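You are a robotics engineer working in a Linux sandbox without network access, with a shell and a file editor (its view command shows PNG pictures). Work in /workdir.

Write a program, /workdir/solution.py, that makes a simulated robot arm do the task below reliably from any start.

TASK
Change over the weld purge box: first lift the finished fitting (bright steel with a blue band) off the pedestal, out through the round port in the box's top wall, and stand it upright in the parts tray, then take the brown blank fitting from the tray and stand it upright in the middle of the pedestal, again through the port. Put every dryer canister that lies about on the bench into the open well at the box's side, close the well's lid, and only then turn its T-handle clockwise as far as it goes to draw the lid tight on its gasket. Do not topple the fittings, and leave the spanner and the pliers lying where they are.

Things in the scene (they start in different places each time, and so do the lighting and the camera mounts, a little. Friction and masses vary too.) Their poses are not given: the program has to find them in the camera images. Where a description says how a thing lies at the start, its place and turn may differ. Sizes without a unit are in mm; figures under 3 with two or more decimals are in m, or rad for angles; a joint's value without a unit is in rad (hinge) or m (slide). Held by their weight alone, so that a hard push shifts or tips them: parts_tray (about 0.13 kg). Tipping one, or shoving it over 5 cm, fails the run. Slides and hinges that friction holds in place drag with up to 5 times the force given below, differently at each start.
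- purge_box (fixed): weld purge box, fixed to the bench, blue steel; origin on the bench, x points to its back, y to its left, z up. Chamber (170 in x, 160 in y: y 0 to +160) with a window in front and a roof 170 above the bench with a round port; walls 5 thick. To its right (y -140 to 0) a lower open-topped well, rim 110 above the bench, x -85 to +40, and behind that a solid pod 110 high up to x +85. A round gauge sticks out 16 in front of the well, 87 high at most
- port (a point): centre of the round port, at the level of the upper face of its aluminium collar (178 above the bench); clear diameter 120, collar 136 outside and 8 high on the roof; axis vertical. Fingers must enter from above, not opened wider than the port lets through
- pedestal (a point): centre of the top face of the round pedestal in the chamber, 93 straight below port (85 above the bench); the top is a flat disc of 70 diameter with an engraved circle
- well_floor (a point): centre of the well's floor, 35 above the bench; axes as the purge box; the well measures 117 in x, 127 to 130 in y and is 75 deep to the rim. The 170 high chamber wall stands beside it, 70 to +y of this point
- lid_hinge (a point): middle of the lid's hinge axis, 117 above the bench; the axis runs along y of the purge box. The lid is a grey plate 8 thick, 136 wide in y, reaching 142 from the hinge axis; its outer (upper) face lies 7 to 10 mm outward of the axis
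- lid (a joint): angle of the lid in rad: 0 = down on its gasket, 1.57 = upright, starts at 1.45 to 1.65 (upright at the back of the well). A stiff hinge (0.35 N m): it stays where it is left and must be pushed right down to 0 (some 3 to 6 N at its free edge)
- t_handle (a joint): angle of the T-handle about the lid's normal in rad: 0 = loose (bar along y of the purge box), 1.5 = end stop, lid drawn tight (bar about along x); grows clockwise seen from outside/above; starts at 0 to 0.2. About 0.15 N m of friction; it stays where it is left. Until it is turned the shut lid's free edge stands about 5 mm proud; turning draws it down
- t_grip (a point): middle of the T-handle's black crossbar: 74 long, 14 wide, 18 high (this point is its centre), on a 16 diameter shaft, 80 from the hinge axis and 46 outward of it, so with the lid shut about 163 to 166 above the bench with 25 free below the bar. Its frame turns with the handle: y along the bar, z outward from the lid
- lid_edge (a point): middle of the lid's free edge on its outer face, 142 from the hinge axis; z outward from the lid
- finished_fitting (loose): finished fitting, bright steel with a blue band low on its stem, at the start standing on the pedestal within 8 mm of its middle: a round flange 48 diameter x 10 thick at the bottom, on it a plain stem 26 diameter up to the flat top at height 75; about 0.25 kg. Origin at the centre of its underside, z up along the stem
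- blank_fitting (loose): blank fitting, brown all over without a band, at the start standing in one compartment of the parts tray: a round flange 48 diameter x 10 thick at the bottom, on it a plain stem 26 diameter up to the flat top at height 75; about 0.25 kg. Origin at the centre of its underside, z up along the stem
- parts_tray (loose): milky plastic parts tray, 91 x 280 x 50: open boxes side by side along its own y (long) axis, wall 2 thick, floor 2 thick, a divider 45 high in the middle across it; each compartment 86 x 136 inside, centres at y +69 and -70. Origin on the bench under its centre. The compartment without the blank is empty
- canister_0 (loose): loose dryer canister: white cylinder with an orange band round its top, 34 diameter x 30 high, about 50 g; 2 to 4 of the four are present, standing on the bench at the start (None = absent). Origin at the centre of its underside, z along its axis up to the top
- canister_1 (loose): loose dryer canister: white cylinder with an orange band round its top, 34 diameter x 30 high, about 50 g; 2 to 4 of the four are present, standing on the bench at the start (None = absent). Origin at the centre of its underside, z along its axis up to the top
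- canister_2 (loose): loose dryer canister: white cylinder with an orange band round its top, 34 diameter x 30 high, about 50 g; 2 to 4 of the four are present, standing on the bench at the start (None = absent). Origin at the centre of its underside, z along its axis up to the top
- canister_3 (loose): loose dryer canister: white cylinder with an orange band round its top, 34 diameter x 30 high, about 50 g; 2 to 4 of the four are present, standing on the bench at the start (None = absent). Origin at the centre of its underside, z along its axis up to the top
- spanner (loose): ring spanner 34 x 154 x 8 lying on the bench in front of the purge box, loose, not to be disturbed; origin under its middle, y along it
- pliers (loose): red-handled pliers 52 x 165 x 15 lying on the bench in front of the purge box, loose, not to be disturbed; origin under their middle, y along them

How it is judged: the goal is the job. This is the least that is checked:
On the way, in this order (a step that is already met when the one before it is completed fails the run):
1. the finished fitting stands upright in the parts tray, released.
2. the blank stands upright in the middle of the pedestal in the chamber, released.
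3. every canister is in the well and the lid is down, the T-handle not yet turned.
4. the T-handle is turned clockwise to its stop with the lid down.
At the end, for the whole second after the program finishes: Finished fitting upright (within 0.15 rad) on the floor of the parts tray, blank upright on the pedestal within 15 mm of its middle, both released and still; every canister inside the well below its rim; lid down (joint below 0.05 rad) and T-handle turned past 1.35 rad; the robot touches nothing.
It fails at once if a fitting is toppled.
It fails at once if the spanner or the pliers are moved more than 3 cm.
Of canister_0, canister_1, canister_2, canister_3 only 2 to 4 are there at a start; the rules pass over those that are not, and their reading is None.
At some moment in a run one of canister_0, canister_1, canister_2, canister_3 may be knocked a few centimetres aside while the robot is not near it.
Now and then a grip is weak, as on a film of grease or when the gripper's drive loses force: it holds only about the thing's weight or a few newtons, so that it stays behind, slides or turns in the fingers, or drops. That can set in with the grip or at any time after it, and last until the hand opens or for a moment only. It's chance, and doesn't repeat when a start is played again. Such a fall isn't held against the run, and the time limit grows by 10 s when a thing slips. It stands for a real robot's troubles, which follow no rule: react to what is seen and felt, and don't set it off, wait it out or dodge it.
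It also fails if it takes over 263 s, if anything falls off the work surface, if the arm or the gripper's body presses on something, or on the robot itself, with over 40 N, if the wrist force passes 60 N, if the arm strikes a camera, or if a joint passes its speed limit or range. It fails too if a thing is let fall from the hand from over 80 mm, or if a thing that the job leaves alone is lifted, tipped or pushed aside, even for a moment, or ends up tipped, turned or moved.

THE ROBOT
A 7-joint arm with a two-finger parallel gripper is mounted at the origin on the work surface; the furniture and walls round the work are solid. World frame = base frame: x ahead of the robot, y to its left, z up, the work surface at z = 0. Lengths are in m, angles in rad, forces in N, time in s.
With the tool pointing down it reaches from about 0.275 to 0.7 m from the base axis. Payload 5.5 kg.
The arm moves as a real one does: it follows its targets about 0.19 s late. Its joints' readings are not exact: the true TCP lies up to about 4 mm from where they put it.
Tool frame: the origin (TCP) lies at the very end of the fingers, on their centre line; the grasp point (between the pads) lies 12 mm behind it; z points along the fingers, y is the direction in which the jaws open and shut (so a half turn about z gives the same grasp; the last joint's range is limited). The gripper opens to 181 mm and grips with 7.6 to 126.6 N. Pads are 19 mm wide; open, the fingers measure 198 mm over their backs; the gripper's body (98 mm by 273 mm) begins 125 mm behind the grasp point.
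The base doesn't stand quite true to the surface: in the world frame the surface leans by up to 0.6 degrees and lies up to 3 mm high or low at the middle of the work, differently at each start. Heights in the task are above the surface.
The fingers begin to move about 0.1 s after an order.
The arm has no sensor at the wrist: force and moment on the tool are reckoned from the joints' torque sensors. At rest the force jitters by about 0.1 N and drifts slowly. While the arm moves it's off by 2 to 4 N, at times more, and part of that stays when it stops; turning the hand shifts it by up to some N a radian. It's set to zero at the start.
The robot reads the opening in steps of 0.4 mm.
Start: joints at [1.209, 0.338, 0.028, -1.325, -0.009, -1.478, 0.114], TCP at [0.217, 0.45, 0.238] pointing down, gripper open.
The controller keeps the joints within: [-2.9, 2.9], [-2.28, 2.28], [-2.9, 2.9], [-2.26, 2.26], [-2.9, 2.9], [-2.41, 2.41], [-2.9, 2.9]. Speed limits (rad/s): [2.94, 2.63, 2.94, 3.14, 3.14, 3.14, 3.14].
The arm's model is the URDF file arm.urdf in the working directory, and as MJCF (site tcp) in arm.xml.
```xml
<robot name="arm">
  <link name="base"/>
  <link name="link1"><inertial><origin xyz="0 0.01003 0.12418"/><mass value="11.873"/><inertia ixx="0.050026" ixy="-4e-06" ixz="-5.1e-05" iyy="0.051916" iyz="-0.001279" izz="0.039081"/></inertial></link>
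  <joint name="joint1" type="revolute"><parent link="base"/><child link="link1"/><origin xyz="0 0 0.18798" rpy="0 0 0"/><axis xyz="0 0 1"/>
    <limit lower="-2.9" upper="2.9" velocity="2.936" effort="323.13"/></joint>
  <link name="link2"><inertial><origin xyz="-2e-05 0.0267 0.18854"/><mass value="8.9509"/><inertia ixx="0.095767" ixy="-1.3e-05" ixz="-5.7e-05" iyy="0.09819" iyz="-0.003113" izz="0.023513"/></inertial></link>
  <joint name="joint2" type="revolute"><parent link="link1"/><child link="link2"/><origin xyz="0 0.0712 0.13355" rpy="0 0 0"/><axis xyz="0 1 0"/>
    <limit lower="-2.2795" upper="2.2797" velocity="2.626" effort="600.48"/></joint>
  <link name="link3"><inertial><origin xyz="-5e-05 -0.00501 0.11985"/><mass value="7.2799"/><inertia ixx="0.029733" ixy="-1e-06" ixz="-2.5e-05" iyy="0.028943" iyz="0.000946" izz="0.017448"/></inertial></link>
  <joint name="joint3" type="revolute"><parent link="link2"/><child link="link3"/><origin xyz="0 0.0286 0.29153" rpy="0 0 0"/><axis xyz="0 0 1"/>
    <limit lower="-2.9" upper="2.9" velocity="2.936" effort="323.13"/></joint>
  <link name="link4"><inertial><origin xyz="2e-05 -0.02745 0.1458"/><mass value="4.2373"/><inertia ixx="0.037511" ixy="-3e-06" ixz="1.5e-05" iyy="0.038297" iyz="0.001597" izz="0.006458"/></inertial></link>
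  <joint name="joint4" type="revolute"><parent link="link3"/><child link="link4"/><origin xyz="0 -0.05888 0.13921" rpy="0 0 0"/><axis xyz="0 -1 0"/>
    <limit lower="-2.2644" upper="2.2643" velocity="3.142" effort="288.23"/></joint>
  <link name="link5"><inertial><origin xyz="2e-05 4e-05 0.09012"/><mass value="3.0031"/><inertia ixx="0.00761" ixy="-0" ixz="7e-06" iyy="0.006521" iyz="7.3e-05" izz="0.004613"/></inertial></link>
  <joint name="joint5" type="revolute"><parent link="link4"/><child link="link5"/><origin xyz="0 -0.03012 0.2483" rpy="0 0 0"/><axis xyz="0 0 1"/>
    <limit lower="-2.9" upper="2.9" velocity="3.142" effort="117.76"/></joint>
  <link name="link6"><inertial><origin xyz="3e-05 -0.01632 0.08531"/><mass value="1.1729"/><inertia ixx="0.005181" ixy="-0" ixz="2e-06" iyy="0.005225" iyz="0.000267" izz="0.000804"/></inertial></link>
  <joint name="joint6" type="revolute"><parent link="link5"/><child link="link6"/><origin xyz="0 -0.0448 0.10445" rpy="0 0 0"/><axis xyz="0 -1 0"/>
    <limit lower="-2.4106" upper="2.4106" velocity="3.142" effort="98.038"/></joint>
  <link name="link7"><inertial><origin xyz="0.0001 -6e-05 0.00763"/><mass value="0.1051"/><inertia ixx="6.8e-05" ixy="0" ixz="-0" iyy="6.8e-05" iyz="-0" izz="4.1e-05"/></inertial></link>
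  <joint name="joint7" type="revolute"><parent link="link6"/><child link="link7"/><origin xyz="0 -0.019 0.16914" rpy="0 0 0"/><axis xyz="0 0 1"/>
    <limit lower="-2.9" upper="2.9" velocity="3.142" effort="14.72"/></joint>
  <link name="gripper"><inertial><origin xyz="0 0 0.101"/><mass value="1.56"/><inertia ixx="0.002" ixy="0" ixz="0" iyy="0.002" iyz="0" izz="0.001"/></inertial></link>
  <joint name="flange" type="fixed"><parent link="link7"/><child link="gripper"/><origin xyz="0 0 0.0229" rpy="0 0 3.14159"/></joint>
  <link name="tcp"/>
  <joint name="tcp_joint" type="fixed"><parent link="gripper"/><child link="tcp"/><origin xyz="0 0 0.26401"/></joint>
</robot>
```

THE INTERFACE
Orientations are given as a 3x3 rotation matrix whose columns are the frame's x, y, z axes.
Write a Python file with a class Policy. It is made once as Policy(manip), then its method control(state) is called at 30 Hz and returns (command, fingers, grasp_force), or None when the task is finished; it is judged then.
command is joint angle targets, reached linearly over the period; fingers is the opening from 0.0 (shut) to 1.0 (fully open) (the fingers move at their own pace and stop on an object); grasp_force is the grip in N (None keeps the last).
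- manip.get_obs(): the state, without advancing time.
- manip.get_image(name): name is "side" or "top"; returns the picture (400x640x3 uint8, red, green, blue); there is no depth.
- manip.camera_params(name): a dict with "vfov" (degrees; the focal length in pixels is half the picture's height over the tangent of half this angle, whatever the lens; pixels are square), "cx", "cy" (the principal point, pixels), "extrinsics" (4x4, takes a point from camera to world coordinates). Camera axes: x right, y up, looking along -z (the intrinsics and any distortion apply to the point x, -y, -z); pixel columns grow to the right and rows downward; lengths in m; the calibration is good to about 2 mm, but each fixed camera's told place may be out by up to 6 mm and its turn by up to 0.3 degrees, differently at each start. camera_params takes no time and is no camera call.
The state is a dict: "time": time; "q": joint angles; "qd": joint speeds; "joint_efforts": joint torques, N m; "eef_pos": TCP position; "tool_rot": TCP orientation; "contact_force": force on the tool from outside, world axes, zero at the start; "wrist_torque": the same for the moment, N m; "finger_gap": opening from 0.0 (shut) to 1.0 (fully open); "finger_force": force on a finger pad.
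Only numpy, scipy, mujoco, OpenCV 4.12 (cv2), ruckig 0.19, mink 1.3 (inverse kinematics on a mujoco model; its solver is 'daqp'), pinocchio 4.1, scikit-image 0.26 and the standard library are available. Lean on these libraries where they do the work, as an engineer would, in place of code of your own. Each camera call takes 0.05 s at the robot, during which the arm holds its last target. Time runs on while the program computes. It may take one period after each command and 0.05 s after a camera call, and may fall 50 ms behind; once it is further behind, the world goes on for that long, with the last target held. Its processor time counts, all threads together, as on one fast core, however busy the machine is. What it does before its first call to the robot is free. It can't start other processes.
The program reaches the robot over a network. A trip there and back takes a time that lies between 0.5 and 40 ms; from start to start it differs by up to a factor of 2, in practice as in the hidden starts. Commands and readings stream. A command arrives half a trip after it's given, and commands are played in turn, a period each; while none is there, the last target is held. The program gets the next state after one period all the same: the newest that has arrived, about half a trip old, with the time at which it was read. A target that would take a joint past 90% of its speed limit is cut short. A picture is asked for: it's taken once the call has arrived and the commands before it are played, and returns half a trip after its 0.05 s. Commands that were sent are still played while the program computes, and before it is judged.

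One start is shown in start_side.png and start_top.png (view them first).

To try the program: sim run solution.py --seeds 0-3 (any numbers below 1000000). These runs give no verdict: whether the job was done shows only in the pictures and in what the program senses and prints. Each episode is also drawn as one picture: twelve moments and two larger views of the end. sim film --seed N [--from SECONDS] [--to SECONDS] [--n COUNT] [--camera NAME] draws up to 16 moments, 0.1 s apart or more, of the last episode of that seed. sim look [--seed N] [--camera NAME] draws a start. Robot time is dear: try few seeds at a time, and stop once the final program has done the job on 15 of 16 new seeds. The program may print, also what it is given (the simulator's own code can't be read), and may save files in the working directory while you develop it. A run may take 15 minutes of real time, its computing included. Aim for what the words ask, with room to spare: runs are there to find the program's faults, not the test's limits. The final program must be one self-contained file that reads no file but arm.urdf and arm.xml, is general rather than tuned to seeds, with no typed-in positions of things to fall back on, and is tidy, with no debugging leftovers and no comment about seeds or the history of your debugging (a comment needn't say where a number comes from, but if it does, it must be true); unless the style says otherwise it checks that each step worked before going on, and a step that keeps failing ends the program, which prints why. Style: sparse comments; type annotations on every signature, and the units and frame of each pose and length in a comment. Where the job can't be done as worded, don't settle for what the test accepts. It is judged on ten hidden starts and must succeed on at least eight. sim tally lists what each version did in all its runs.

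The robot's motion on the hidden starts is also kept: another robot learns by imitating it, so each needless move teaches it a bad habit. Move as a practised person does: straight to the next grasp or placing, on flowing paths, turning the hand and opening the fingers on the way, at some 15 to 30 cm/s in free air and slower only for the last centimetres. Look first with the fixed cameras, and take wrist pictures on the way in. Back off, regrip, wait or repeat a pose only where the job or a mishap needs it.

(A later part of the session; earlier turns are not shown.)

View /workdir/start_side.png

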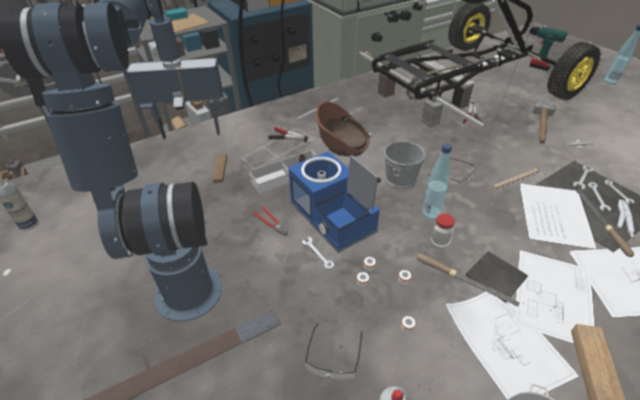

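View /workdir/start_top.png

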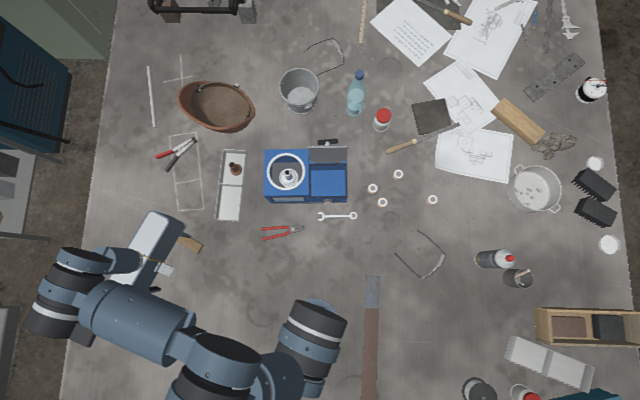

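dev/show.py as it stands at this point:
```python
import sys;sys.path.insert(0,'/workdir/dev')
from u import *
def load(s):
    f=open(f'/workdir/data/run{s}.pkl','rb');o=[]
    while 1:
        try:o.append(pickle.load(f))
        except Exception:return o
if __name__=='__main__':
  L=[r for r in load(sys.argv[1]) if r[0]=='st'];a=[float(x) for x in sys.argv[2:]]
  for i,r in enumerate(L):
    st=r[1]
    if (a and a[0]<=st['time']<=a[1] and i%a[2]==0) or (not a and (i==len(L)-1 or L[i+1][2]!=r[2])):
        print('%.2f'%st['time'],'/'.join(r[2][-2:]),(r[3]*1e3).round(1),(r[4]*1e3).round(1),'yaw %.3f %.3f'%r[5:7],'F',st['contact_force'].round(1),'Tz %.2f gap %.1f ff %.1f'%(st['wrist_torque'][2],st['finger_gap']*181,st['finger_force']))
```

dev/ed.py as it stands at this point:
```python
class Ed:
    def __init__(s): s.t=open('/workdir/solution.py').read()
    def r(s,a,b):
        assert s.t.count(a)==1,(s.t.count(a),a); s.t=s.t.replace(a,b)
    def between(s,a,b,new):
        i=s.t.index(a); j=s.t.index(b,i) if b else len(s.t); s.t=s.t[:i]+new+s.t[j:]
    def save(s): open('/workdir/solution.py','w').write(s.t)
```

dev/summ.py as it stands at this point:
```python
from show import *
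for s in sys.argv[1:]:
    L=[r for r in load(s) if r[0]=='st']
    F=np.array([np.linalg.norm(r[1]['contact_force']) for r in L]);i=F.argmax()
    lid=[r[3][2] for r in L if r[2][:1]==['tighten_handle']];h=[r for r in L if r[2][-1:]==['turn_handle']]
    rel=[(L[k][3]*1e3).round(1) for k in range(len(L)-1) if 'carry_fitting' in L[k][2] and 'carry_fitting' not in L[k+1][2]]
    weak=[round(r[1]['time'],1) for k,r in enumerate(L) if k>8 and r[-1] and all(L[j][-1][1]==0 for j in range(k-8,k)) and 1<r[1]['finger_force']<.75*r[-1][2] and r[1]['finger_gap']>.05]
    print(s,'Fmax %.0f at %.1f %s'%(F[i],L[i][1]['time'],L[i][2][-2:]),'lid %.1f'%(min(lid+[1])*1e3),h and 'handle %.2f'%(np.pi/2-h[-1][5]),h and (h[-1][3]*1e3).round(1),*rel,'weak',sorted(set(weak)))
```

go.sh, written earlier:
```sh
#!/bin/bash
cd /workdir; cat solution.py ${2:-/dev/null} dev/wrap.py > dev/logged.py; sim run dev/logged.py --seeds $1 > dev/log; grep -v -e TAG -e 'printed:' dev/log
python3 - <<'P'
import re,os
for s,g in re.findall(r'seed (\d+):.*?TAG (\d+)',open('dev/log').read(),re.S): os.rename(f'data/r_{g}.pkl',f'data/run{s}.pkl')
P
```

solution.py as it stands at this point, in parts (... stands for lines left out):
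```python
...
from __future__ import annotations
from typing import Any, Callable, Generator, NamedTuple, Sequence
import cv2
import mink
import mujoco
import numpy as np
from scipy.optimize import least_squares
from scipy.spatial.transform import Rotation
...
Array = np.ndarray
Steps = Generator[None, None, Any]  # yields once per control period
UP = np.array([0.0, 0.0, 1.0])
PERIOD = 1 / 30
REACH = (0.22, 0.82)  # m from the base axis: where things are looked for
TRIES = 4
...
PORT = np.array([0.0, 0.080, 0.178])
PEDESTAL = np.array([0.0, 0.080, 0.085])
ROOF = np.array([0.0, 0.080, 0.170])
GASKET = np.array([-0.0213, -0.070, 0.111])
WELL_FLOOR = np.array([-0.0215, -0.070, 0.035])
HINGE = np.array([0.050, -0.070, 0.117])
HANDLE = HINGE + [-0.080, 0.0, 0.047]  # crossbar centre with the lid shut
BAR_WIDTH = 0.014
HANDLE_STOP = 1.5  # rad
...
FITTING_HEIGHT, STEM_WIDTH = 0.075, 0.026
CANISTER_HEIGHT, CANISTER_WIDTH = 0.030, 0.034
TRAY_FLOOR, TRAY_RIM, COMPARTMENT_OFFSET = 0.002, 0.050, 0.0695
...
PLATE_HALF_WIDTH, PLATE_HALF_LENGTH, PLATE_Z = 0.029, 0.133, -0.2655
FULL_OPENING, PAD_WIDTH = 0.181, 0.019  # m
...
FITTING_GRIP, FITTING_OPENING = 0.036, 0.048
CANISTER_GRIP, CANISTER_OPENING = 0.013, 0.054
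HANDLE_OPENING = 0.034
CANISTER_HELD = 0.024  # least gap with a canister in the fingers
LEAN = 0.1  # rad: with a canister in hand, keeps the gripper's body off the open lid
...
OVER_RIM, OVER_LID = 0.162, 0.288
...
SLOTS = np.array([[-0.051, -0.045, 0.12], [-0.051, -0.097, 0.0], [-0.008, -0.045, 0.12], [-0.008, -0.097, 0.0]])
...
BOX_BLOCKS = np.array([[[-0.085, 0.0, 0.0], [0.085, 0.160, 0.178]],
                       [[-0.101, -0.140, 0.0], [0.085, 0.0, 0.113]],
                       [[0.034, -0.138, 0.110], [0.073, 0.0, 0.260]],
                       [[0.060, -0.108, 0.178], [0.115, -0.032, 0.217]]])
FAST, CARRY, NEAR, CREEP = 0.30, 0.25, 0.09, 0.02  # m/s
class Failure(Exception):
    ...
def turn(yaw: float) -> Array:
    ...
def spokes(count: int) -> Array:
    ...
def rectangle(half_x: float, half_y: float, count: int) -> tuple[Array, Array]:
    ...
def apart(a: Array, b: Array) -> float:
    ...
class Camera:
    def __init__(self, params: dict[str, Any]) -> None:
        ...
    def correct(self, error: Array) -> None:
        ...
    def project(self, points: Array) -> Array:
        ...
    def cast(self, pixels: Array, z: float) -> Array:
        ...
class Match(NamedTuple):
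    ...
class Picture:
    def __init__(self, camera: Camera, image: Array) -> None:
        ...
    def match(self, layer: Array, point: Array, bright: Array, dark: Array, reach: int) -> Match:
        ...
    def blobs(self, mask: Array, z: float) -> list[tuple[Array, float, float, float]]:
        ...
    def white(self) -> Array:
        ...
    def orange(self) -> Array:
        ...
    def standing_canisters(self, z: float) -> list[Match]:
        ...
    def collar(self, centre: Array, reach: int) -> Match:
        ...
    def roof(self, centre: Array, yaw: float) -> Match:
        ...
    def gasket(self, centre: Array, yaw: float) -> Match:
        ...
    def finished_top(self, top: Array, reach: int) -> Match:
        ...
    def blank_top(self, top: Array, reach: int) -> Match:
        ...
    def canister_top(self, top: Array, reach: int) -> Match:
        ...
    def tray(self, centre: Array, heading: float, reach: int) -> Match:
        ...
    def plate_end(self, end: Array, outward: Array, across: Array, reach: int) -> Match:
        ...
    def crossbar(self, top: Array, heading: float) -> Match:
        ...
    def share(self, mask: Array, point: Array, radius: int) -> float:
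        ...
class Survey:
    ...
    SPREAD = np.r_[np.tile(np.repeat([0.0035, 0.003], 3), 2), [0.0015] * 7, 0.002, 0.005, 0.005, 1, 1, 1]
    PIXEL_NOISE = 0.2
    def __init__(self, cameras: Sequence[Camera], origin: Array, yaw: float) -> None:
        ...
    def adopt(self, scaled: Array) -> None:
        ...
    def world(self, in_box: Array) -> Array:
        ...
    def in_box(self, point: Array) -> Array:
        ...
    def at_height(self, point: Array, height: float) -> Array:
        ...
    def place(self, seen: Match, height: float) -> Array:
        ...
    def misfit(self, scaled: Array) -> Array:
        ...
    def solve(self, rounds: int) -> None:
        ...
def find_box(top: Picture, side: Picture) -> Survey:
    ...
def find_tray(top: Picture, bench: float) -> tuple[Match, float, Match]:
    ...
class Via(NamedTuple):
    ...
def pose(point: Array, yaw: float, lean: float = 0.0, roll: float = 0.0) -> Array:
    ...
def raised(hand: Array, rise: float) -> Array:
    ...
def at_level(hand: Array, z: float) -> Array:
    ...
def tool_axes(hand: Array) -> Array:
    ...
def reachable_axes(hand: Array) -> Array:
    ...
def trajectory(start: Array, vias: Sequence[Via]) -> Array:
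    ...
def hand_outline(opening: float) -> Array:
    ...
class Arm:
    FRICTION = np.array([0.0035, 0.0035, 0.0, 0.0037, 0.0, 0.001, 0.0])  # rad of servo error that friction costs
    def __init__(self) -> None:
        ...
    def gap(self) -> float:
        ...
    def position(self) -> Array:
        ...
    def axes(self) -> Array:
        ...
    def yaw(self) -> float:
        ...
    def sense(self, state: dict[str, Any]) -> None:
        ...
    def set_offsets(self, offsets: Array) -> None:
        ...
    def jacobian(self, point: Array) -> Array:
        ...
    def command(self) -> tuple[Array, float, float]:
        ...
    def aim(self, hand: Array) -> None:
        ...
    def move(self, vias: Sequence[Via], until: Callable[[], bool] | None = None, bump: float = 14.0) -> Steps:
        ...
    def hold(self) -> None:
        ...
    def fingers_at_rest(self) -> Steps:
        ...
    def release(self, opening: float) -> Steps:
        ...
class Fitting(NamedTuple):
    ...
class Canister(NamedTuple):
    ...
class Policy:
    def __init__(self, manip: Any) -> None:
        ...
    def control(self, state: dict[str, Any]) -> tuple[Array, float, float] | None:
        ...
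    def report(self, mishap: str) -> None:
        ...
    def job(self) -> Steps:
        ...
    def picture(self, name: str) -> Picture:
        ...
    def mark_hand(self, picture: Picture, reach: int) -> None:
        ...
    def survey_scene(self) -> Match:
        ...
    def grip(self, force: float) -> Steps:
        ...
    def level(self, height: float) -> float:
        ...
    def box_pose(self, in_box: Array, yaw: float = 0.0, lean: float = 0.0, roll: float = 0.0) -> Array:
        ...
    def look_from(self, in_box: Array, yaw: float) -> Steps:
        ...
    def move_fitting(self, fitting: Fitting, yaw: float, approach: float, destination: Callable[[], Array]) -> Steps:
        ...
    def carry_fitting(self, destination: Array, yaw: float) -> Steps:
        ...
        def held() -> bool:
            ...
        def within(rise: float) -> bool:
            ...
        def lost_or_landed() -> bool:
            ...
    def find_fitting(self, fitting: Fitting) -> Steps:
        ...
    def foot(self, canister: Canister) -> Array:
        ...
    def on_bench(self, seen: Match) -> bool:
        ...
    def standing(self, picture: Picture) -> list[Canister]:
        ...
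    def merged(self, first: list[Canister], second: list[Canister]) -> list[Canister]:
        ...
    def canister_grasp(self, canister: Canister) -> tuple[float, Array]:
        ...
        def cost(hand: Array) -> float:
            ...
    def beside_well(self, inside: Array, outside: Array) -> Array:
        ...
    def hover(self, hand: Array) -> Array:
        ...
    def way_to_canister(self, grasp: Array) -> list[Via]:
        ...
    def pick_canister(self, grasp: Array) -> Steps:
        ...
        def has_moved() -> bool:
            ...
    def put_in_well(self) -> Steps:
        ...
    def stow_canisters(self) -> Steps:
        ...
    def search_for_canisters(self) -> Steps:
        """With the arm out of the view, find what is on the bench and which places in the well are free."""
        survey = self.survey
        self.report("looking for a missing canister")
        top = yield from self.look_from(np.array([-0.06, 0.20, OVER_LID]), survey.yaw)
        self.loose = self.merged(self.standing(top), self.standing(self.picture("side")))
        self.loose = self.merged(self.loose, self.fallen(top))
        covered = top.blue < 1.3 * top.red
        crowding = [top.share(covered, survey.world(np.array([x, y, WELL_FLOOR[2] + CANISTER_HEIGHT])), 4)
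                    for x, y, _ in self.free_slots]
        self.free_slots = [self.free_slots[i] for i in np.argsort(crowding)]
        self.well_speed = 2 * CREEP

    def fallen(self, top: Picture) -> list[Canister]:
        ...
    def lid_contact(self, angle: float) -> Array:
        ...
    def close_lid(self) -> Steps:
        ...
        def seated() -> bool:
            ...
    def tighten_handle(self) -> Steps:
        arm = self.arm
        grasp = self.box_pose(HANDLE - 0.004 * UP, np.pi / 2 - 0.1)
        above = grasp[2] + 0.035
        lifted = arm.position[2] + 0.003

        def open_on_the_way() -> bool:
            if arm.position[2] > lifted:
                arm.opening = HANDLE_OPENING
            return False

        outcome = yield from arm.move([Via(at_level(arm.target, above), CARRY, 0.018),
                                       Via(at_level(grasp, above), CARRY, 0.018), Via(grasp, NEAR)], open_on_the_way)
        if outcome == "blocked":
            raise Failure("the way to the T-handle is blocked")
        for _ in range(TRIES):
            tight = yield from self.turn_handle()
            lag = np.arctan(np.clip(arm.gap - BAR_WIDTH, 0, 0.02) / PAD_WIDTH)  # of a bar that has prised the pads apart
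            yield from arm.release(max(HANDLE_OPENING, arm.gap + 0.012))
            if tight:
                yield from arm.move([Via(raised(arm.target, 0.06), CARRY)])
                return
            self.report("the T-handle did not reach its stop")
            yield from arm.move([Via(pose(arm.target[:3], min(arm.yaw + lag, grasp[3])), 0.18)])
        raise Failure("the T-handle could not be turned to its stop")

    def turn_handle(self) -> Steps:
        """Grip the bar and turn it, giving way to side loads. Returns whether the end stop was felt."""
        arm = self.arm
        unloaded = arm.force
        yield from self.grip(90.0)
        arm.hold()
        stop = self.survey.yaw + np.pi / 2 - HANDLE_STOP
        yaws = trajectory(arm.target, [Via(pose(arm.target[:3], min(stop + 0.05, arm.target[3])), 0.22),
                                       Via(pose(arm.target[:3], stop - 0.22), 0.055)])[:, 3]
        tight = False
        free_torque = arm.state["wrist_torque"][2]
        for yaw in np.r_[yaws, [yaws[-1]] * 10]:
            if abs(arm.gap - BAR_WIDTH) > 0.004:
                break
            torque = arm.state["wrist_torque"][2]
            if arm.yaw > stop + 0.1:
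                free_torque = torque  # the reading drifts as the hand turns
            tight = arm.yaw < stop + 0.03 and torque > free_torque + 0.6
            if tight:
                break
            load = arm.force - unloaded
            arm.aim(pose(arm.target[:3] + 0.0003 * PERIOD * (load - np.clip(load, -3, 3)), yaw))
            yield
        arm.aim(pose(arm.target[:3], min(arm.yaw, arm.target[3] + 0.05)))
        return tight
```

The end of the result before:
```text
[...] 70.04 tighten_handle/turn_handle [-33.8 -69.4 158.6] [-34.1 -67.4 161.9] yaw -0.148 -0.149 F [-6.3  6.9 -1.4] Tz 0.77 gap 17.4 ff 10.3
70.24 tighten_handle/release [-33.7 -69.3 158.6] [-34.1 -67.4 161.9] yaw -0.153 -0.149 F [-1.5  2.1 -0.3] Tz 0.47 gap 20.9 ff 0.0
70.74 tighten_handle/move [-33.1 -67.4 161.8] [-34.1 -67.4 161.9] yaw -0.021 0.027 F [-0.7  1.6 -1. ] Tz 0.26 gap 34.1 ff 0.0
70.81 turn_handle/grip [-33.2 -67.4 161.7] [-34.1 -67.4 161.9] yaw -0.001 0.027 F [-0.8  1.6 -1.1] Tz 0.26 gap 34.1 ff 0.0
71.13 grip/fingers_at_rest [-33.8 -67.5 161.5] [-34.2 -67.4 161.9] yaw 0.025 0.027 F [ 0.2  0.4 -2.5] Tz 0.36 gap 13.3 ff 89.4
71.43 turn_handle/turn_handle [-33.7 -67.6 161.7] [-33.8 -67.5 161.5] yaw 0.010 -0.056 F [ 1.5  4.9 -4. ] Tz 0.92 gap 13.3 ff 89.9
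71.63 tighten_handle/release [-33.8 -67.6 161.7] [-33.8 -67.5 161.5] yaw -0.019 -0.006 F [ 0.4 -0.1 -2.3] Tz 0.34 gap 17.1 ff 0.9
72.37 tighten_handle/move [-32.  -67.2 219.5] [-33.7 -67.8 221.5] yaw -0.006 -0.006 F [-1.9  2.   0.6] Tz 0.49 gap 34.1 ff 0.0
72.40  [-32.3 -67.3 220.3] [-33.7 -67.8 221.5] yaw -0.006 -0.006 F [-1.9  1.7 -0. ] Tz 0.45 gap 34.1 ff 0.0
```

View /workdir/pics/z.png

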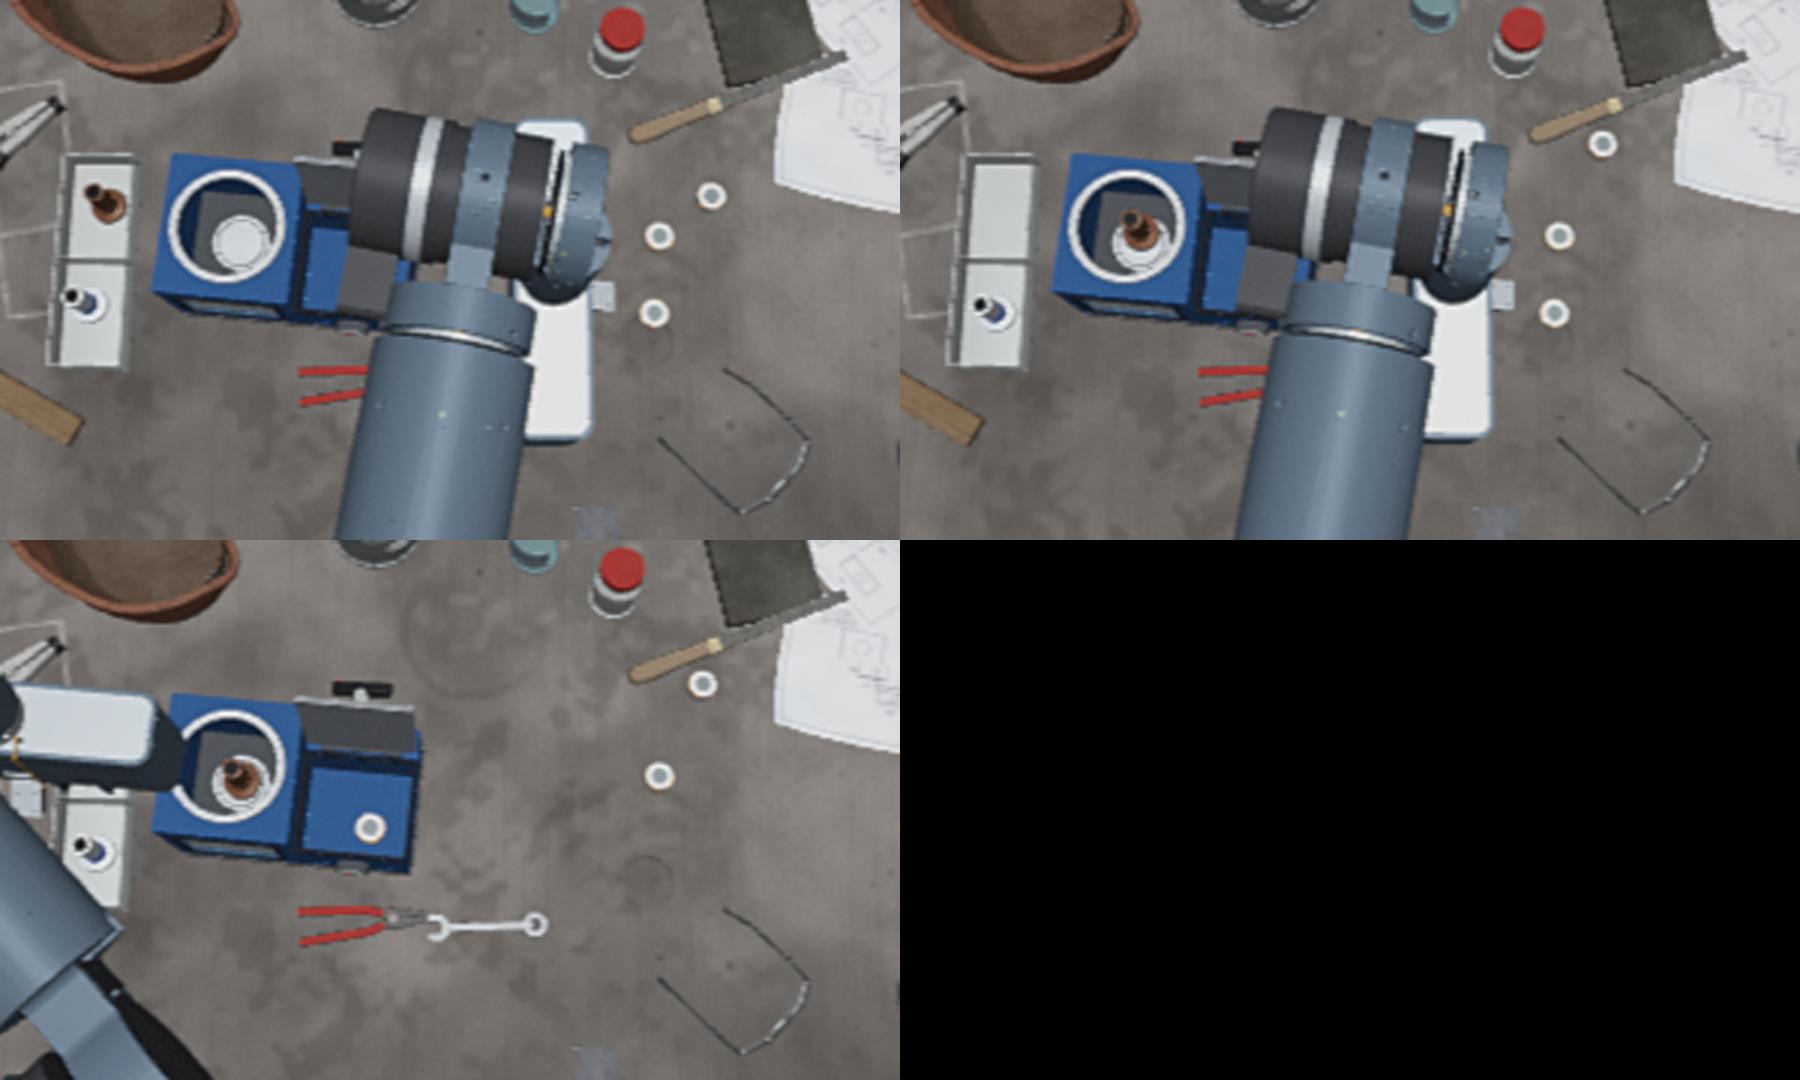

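```bash
cd /workdir/dev; python3 - <<'E'
from show import *
L=[r for r in load(12) if r[0]=='st']
print([(round(r[1]['time'],1),int(np.abs(r[1]['qd']).argmax())) for r in L if np.abs(r[1]['qd']).max()>1.6])
from ed import Ed
e=Ed()
e.between("        crowding = [","        self.well_speed = 2",'''
        def crowding(slot: Array) -> float:
            """How much of the room for a canister, and for a finger on either side, is taken."""
            spots = [[slot[0], slot[1] + side, WELL_FLOOR[2] + CANISTER_HEIGHT] for side in (-0.02, 0.0, 0.02)]
            return sum(top.share(covered, spot, 4) for spot in survey.world(np.array(spots)))

        self.free_slots.sort(key=crowding)
''')
e.r("        self.well_speed = 2 * CREEP\n","""        if any(crowding(slot) > 0.05 for slot in self.free_slots[:len(self.loose)]):
            self.well_speed = CREEP
""")
e.r("min(arm.yaw + lag, grasp[3])), 0.18)","np.clip(arm.yaw + lag, stop, grasp[3])), 0.18)")
e.r("        stop = self.survey.yaw + np.pi / 2 - HANDLE_STOP\n","")
e.r("        above = grasp[2] + 0.035\n","        stop = self.survey.yaw + np.pi / 2 - HANDLE_STOP\n        above = grasp[2] + 0.035\n")
e.r("self.turn_handle()","self.turn_handle(stop)")
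e.r('''def turn_handle(self) -> Steps:
        """Grip the bar and turn it, giving way to side loads. Returns whether the end stop was felt."""''','''def turn_handle(self, stop: float) -> Steps:
        """Grip the bar and turn it, giving way to side loads. Returns whether it went solid near yaw `stop`."""''')
e.save()
E
cat > inj.py <<'E'


class Policy(Policy):
    n=0
    def canister_grasp(s,c):
        cost,g=super().canister_grasp(c)
        if s.n in(0,2): g[4]=-.6
        elif c.height<.025: cost-=5
        return cost,g
    def put_in_well(s):
        s.n+=1;arm=s.arm
        if s.n in(1,3):
            t=raised(arm.target,.035);t[3]+=.5 if s.n==1 else -.9;t[4]=.75;t[1]-=.03;t[0]+=.03
            yield from arm.move([Via(raised(arm.target,.05),CARRY),Via(t,.15)]);yield from arm.release(.054)
            u=raised(t,.07);u[4]=.1
            yield from arm.move([Via(raised(t,.04),.15),Via(u,.15)]);return False
        return (yield from super().put_in_well())
    def search_for_canisters(s):
        yield from super().search_for_canisters();print([(s.foot(c).round(3),c.heading,c.seen.pixel) for c in s.loose],s.well_speed)
E
cat > looks.py <<'E'
from show import *
R=load(sys.argv[1]);o=[];last=None
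for r in R:
    if r[0]=='st':last=r[2]
    if r[0]=='im' and r[1]=='top' and last and 'look_from' in last:o.append(cv2.resize(r[3][110:290,220:520,::-1],None,fx=3,fy=3,interpolation=cv2.INTER_CUBIC))
if len(o)%2:o.append(o[0]*0)
cv2.imwrite('/workdir/pics/z.png',np.vstack([np.hstack(o[i:i+2]) for i in range(0,len(o),2)]))
E
cd ..; dev/go.sh 10 dev/inj.py; python3 dev/summ.py 10; python3 dev/looks.py 10
```

View /workdir/pics/z.png

```text
[(35.5, 6), (35.6, 6), (35.6, 6), (35.6, 6), (35.7, 6), (35.7, 6), (35.7, 6), (35.8, 6), (35.8, 6), (35.8, 6), (35.9, 6), (35.9, 6), (35.9, 6), (36.0, 6), (36.0, 6), (36.0, 6), (36.1, 6), (36.1, 6), (37.2, 6), (37.3, 6), (37.3, 6), (37.3, 6), (37.4, 6), (37.4, 6), (37.4, 6), (37.5, 6), (37.5, 6), (37.5, 6), (37.6, 6)]
seed 10: ran (30.95 s, 0.08 s of it while the program computed)
  peaks (forces smoothed over 0.04 s; joint_speed as a share of its limit): {'wrist_N': 55.36, 'joint_speed': 0.35}
    15.1 s: blocked on the way to a canister
    17.1 s: blocked on the way to a canister
    18.9 s: blocked on the way to a canister
    20.9 s: blocked on the way to a canister
    22.8 s: blocked on the way to a canister
    24.8 s: blocked on the way to a canister
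    26.8 s: blocked on the way to a canister
    28.8 s: blocked on the way to a canister
    Stopped: the canisters could not all be put into the well.
seed 10 drawn, picture: /workdir/pics/film_30_10.png
1 run
10 Fmax 63 at 15.1 ['pick_canister', 'move'] lid 1000.0 [] [] [-195.6  323.4   40.2] [ -0.3  79.9 119.7] weak []
Traceback (most recent call last):
  File "/workdir/dev/looks.py", line 7, in <module>
    cv2.imwrite('/workdir/pics/z.png',np.vstack([np.hstack(o[i:i+2]) for i in range(0,len(o),2)]))
                                      ~~~~~~~~~^^^^^^^^^^^^^^^^^^^^^^^^^^^^^^^^^^^^^^^^^^^^^^^^^^
ValueError: need at least one array to concatenate
```

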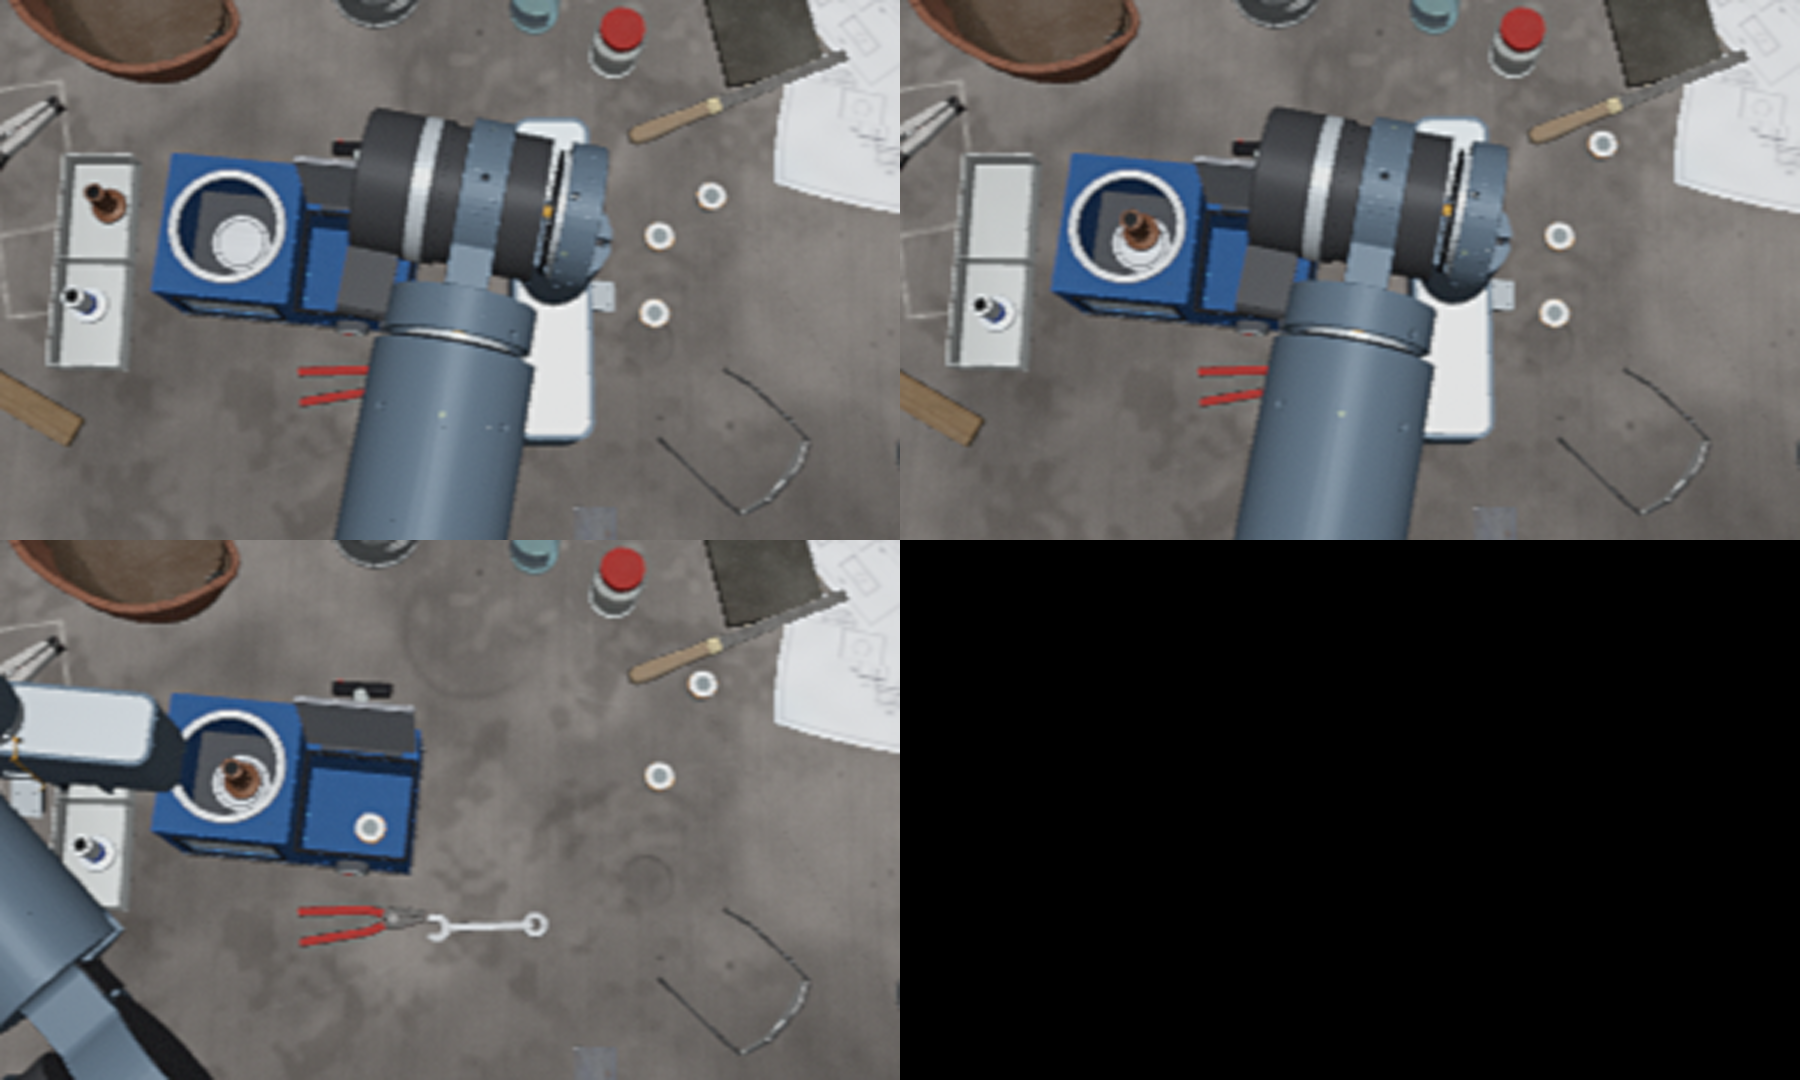

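```bash
cd /workdir; python3 dev/show.py 10 14.9 15.3 1; sim film --seed 10 --from 14.3 --to 15.2 --n 4; cp $(ls -t pics/part* | head -1) pics/z.png; cd dev; python3 - <<'E'
from show import *
sys.path.insert(0,'..');import solution as S
d=pickle.load(open('../data/calib.pkl','rb'));t,s=[S.Camera(d['cams'][n]) for n in('top','side')]
for n,a,b in(('jar',(379,114),(440,224)),('bottle',(354,74),(443,151))):
    print(n,min(((S.apart(t.cast(np.array(a),z),s.cast(np.array(b),z)),*t.cast(np.array(a),z).round(3)) for z in np.arange(0,.4,.005))))
E
```

View /workdir/pics/z.png

```text
14.90 pick_canister/move [   6.5 -208.9  163. ] [  13.9 -253.1  145.5] yaw 0.585 0.388 F [-0.4  0.9 -0.1] Tz -0.05 gap 53.9 ff 0.0
14.93 pick_canister/move [   8.2 -215.3  163. ] [  14.5 -255.7  139.2] yaw 0.543 0.372 F [-1.4  1.3  0.4] Tz -0.18 gap 53.9 ff 0.0
14.97 pick_canister/move [  10.  -221.4  162.4] [  15.  -257.7  131.6] yaw 0.503 0.360 F [-0.8  1.8  0.1] Tz -0.13 gap 53.9 ff 0.0
15.00 pick_canister/move [  11.9 -227.3  161.2] [  15.3 -258.9  123.3] yaw 0.465 0.352 F [-0.2  0.7  1.2] Tz -0.06 gap 53.9 ff 0.0
15.03 pick_canister/move [  13.6 -232.7  158.9] [  15.4 -259.4  114.8] yaw 0.430 0.349 F [0.9 0.4 0.4] Tz 0.08 gap 53.9 ff 0.0
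15.07 pick_canister/move [  15.2 -237.7  155.5] [  15.5 -259.4  106.5] yaw 0.398 0.349 F [0.4 0.8 1.7] Tz -0.01 gap 53.9 ff 0.0
15.10 pick_canister/move [  16.3 -242.4  150.8] [  16.3 -242.4  152.1] yaw 0.371 0.349 F [ 0.1 -4.1 18.7] Tz 0.49 gap 53.9 ff 9.0
15.13 pick_canister/move [  16.6 -247.8  146.3] [  16.3 -242.4  153.4] yaw 0.349 0.349 F [ -3.5 -18.8  60.3] Tz 0.96 gap 52.7 ff 29.8
15.17 pick_canister/move [  16.5 -252.3  140.7] [  16.3 -242.4  155.5] yaw 0.329 0.349 F [  2.3 -12.6  58.5] Tz 0.69 gap 43.6 ff 24.3
15.20 pick_canister/move [  15.7 -255.9  135.8] [  16.3 -242.4  158.9] yaw 0.311 0.349 F [  2.9 -11.7  58.4] Tz 0.48 gap 37.2 ff 23.5
15.23 pick_canister/move [  13.6 -257.4  133.9] [  16.3 -242.5  163.4] yaw 0.297 0.349 F [-10.8  -1.5  -2.8] Tz -0.27 gap 43.2 ff 0.0
15.27 pick_canister/move [  12.4 -256.3  134.8] [  16.3 -242.5  168.9] yaw 0.287 0.349 F [ 0.9 -0.6 -1.2] Tz 0.03 gap 48.6 ff 0.0
15.30 pick_canister/move [  12.1 -253.5  137.1] [  16.3 -242.5  175.4] yaw 0.284 0.349 F [-0.7 -0.1 -2.7] Tz -0.00 gap 51.2 ff 0.0
picture: /workdir/pics/part_2_10.png
jar (0.0012455877523762423, np.float64(0.801), np.float64(-0.255), np.float64(0.09))
bottle (0.0012031223528510234, np.float64(0.858), np.float64(-0.145), np.float64(0.295))
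```

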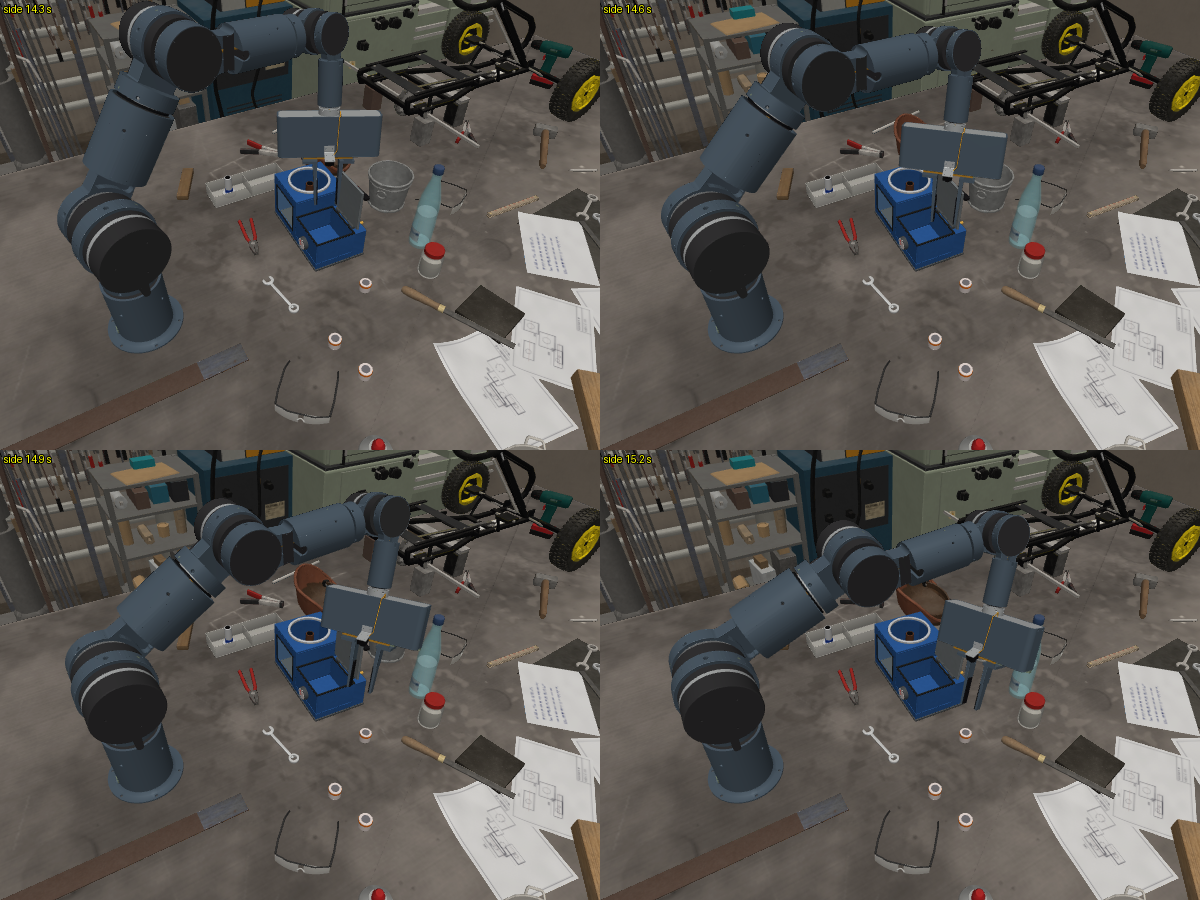

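```bash
cd /workdir/dev; python3 - <<'E'
from show import *
sys.path.insert(0,'..');import solution as S
L=[r for r in load(10) if r[0]=='st']
for a,r in zip(L,L[1:]):
  if r[1]['time']>14 and r[1]['finger_force']>1 and (a[1]['finger_force']<1 or r[1]['time']<15.3):
    R=S.turn(r[8][24]).T@r[1]['tool_rot']
    print(round(r[1]['time'],2),[((np.array([x,-.138,.259])-r[3])@R*1e3).round() for x in(.035,.055,.07)],(r[1]['contact_force']@r[1]['tool_rot']).round(),round(r[1]['finger_gap']*181),R[:,2])
E
```

```text
14.63 [array([  7.,  24., -89.]), array([ 19.,  40., -94.]), array([ 28.,  51., -97.])] [ 0. -6. -1.] 54 [-0.2108 -0.2561 -0.9434]
15.1 [array([  12.,  -73., -132.]), array([  29.,  -65., -138.]), array([  42.,  -59., -142.])] [ -8.   6. -16.] 54 [-0.2898 -0.2594 -0.9213]
15.13 [array([   9.,  -78., -138.]), array([  27.,  -70., -143.]), array([  40.,  -64., -148.])] [-30.  25. -50.] 53 [-0.2951 -0.2593 -0.9196]
15.17 [array([   7.,  -82., -144.]), array([  24.,  -74., -150.]), array([  37.,  -69., -154.])] [-23.  21. -52.] 44 [-0.3007 -0.2587 -0.918 ]
15.2 [array([   4.,  -85., -149.]), array([  22.,  -77., -155.]), array([  35.,  -72., -160.])] [-22.  20. -52.] 37 [-0.3071 -0.2589 -0.9158]
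```

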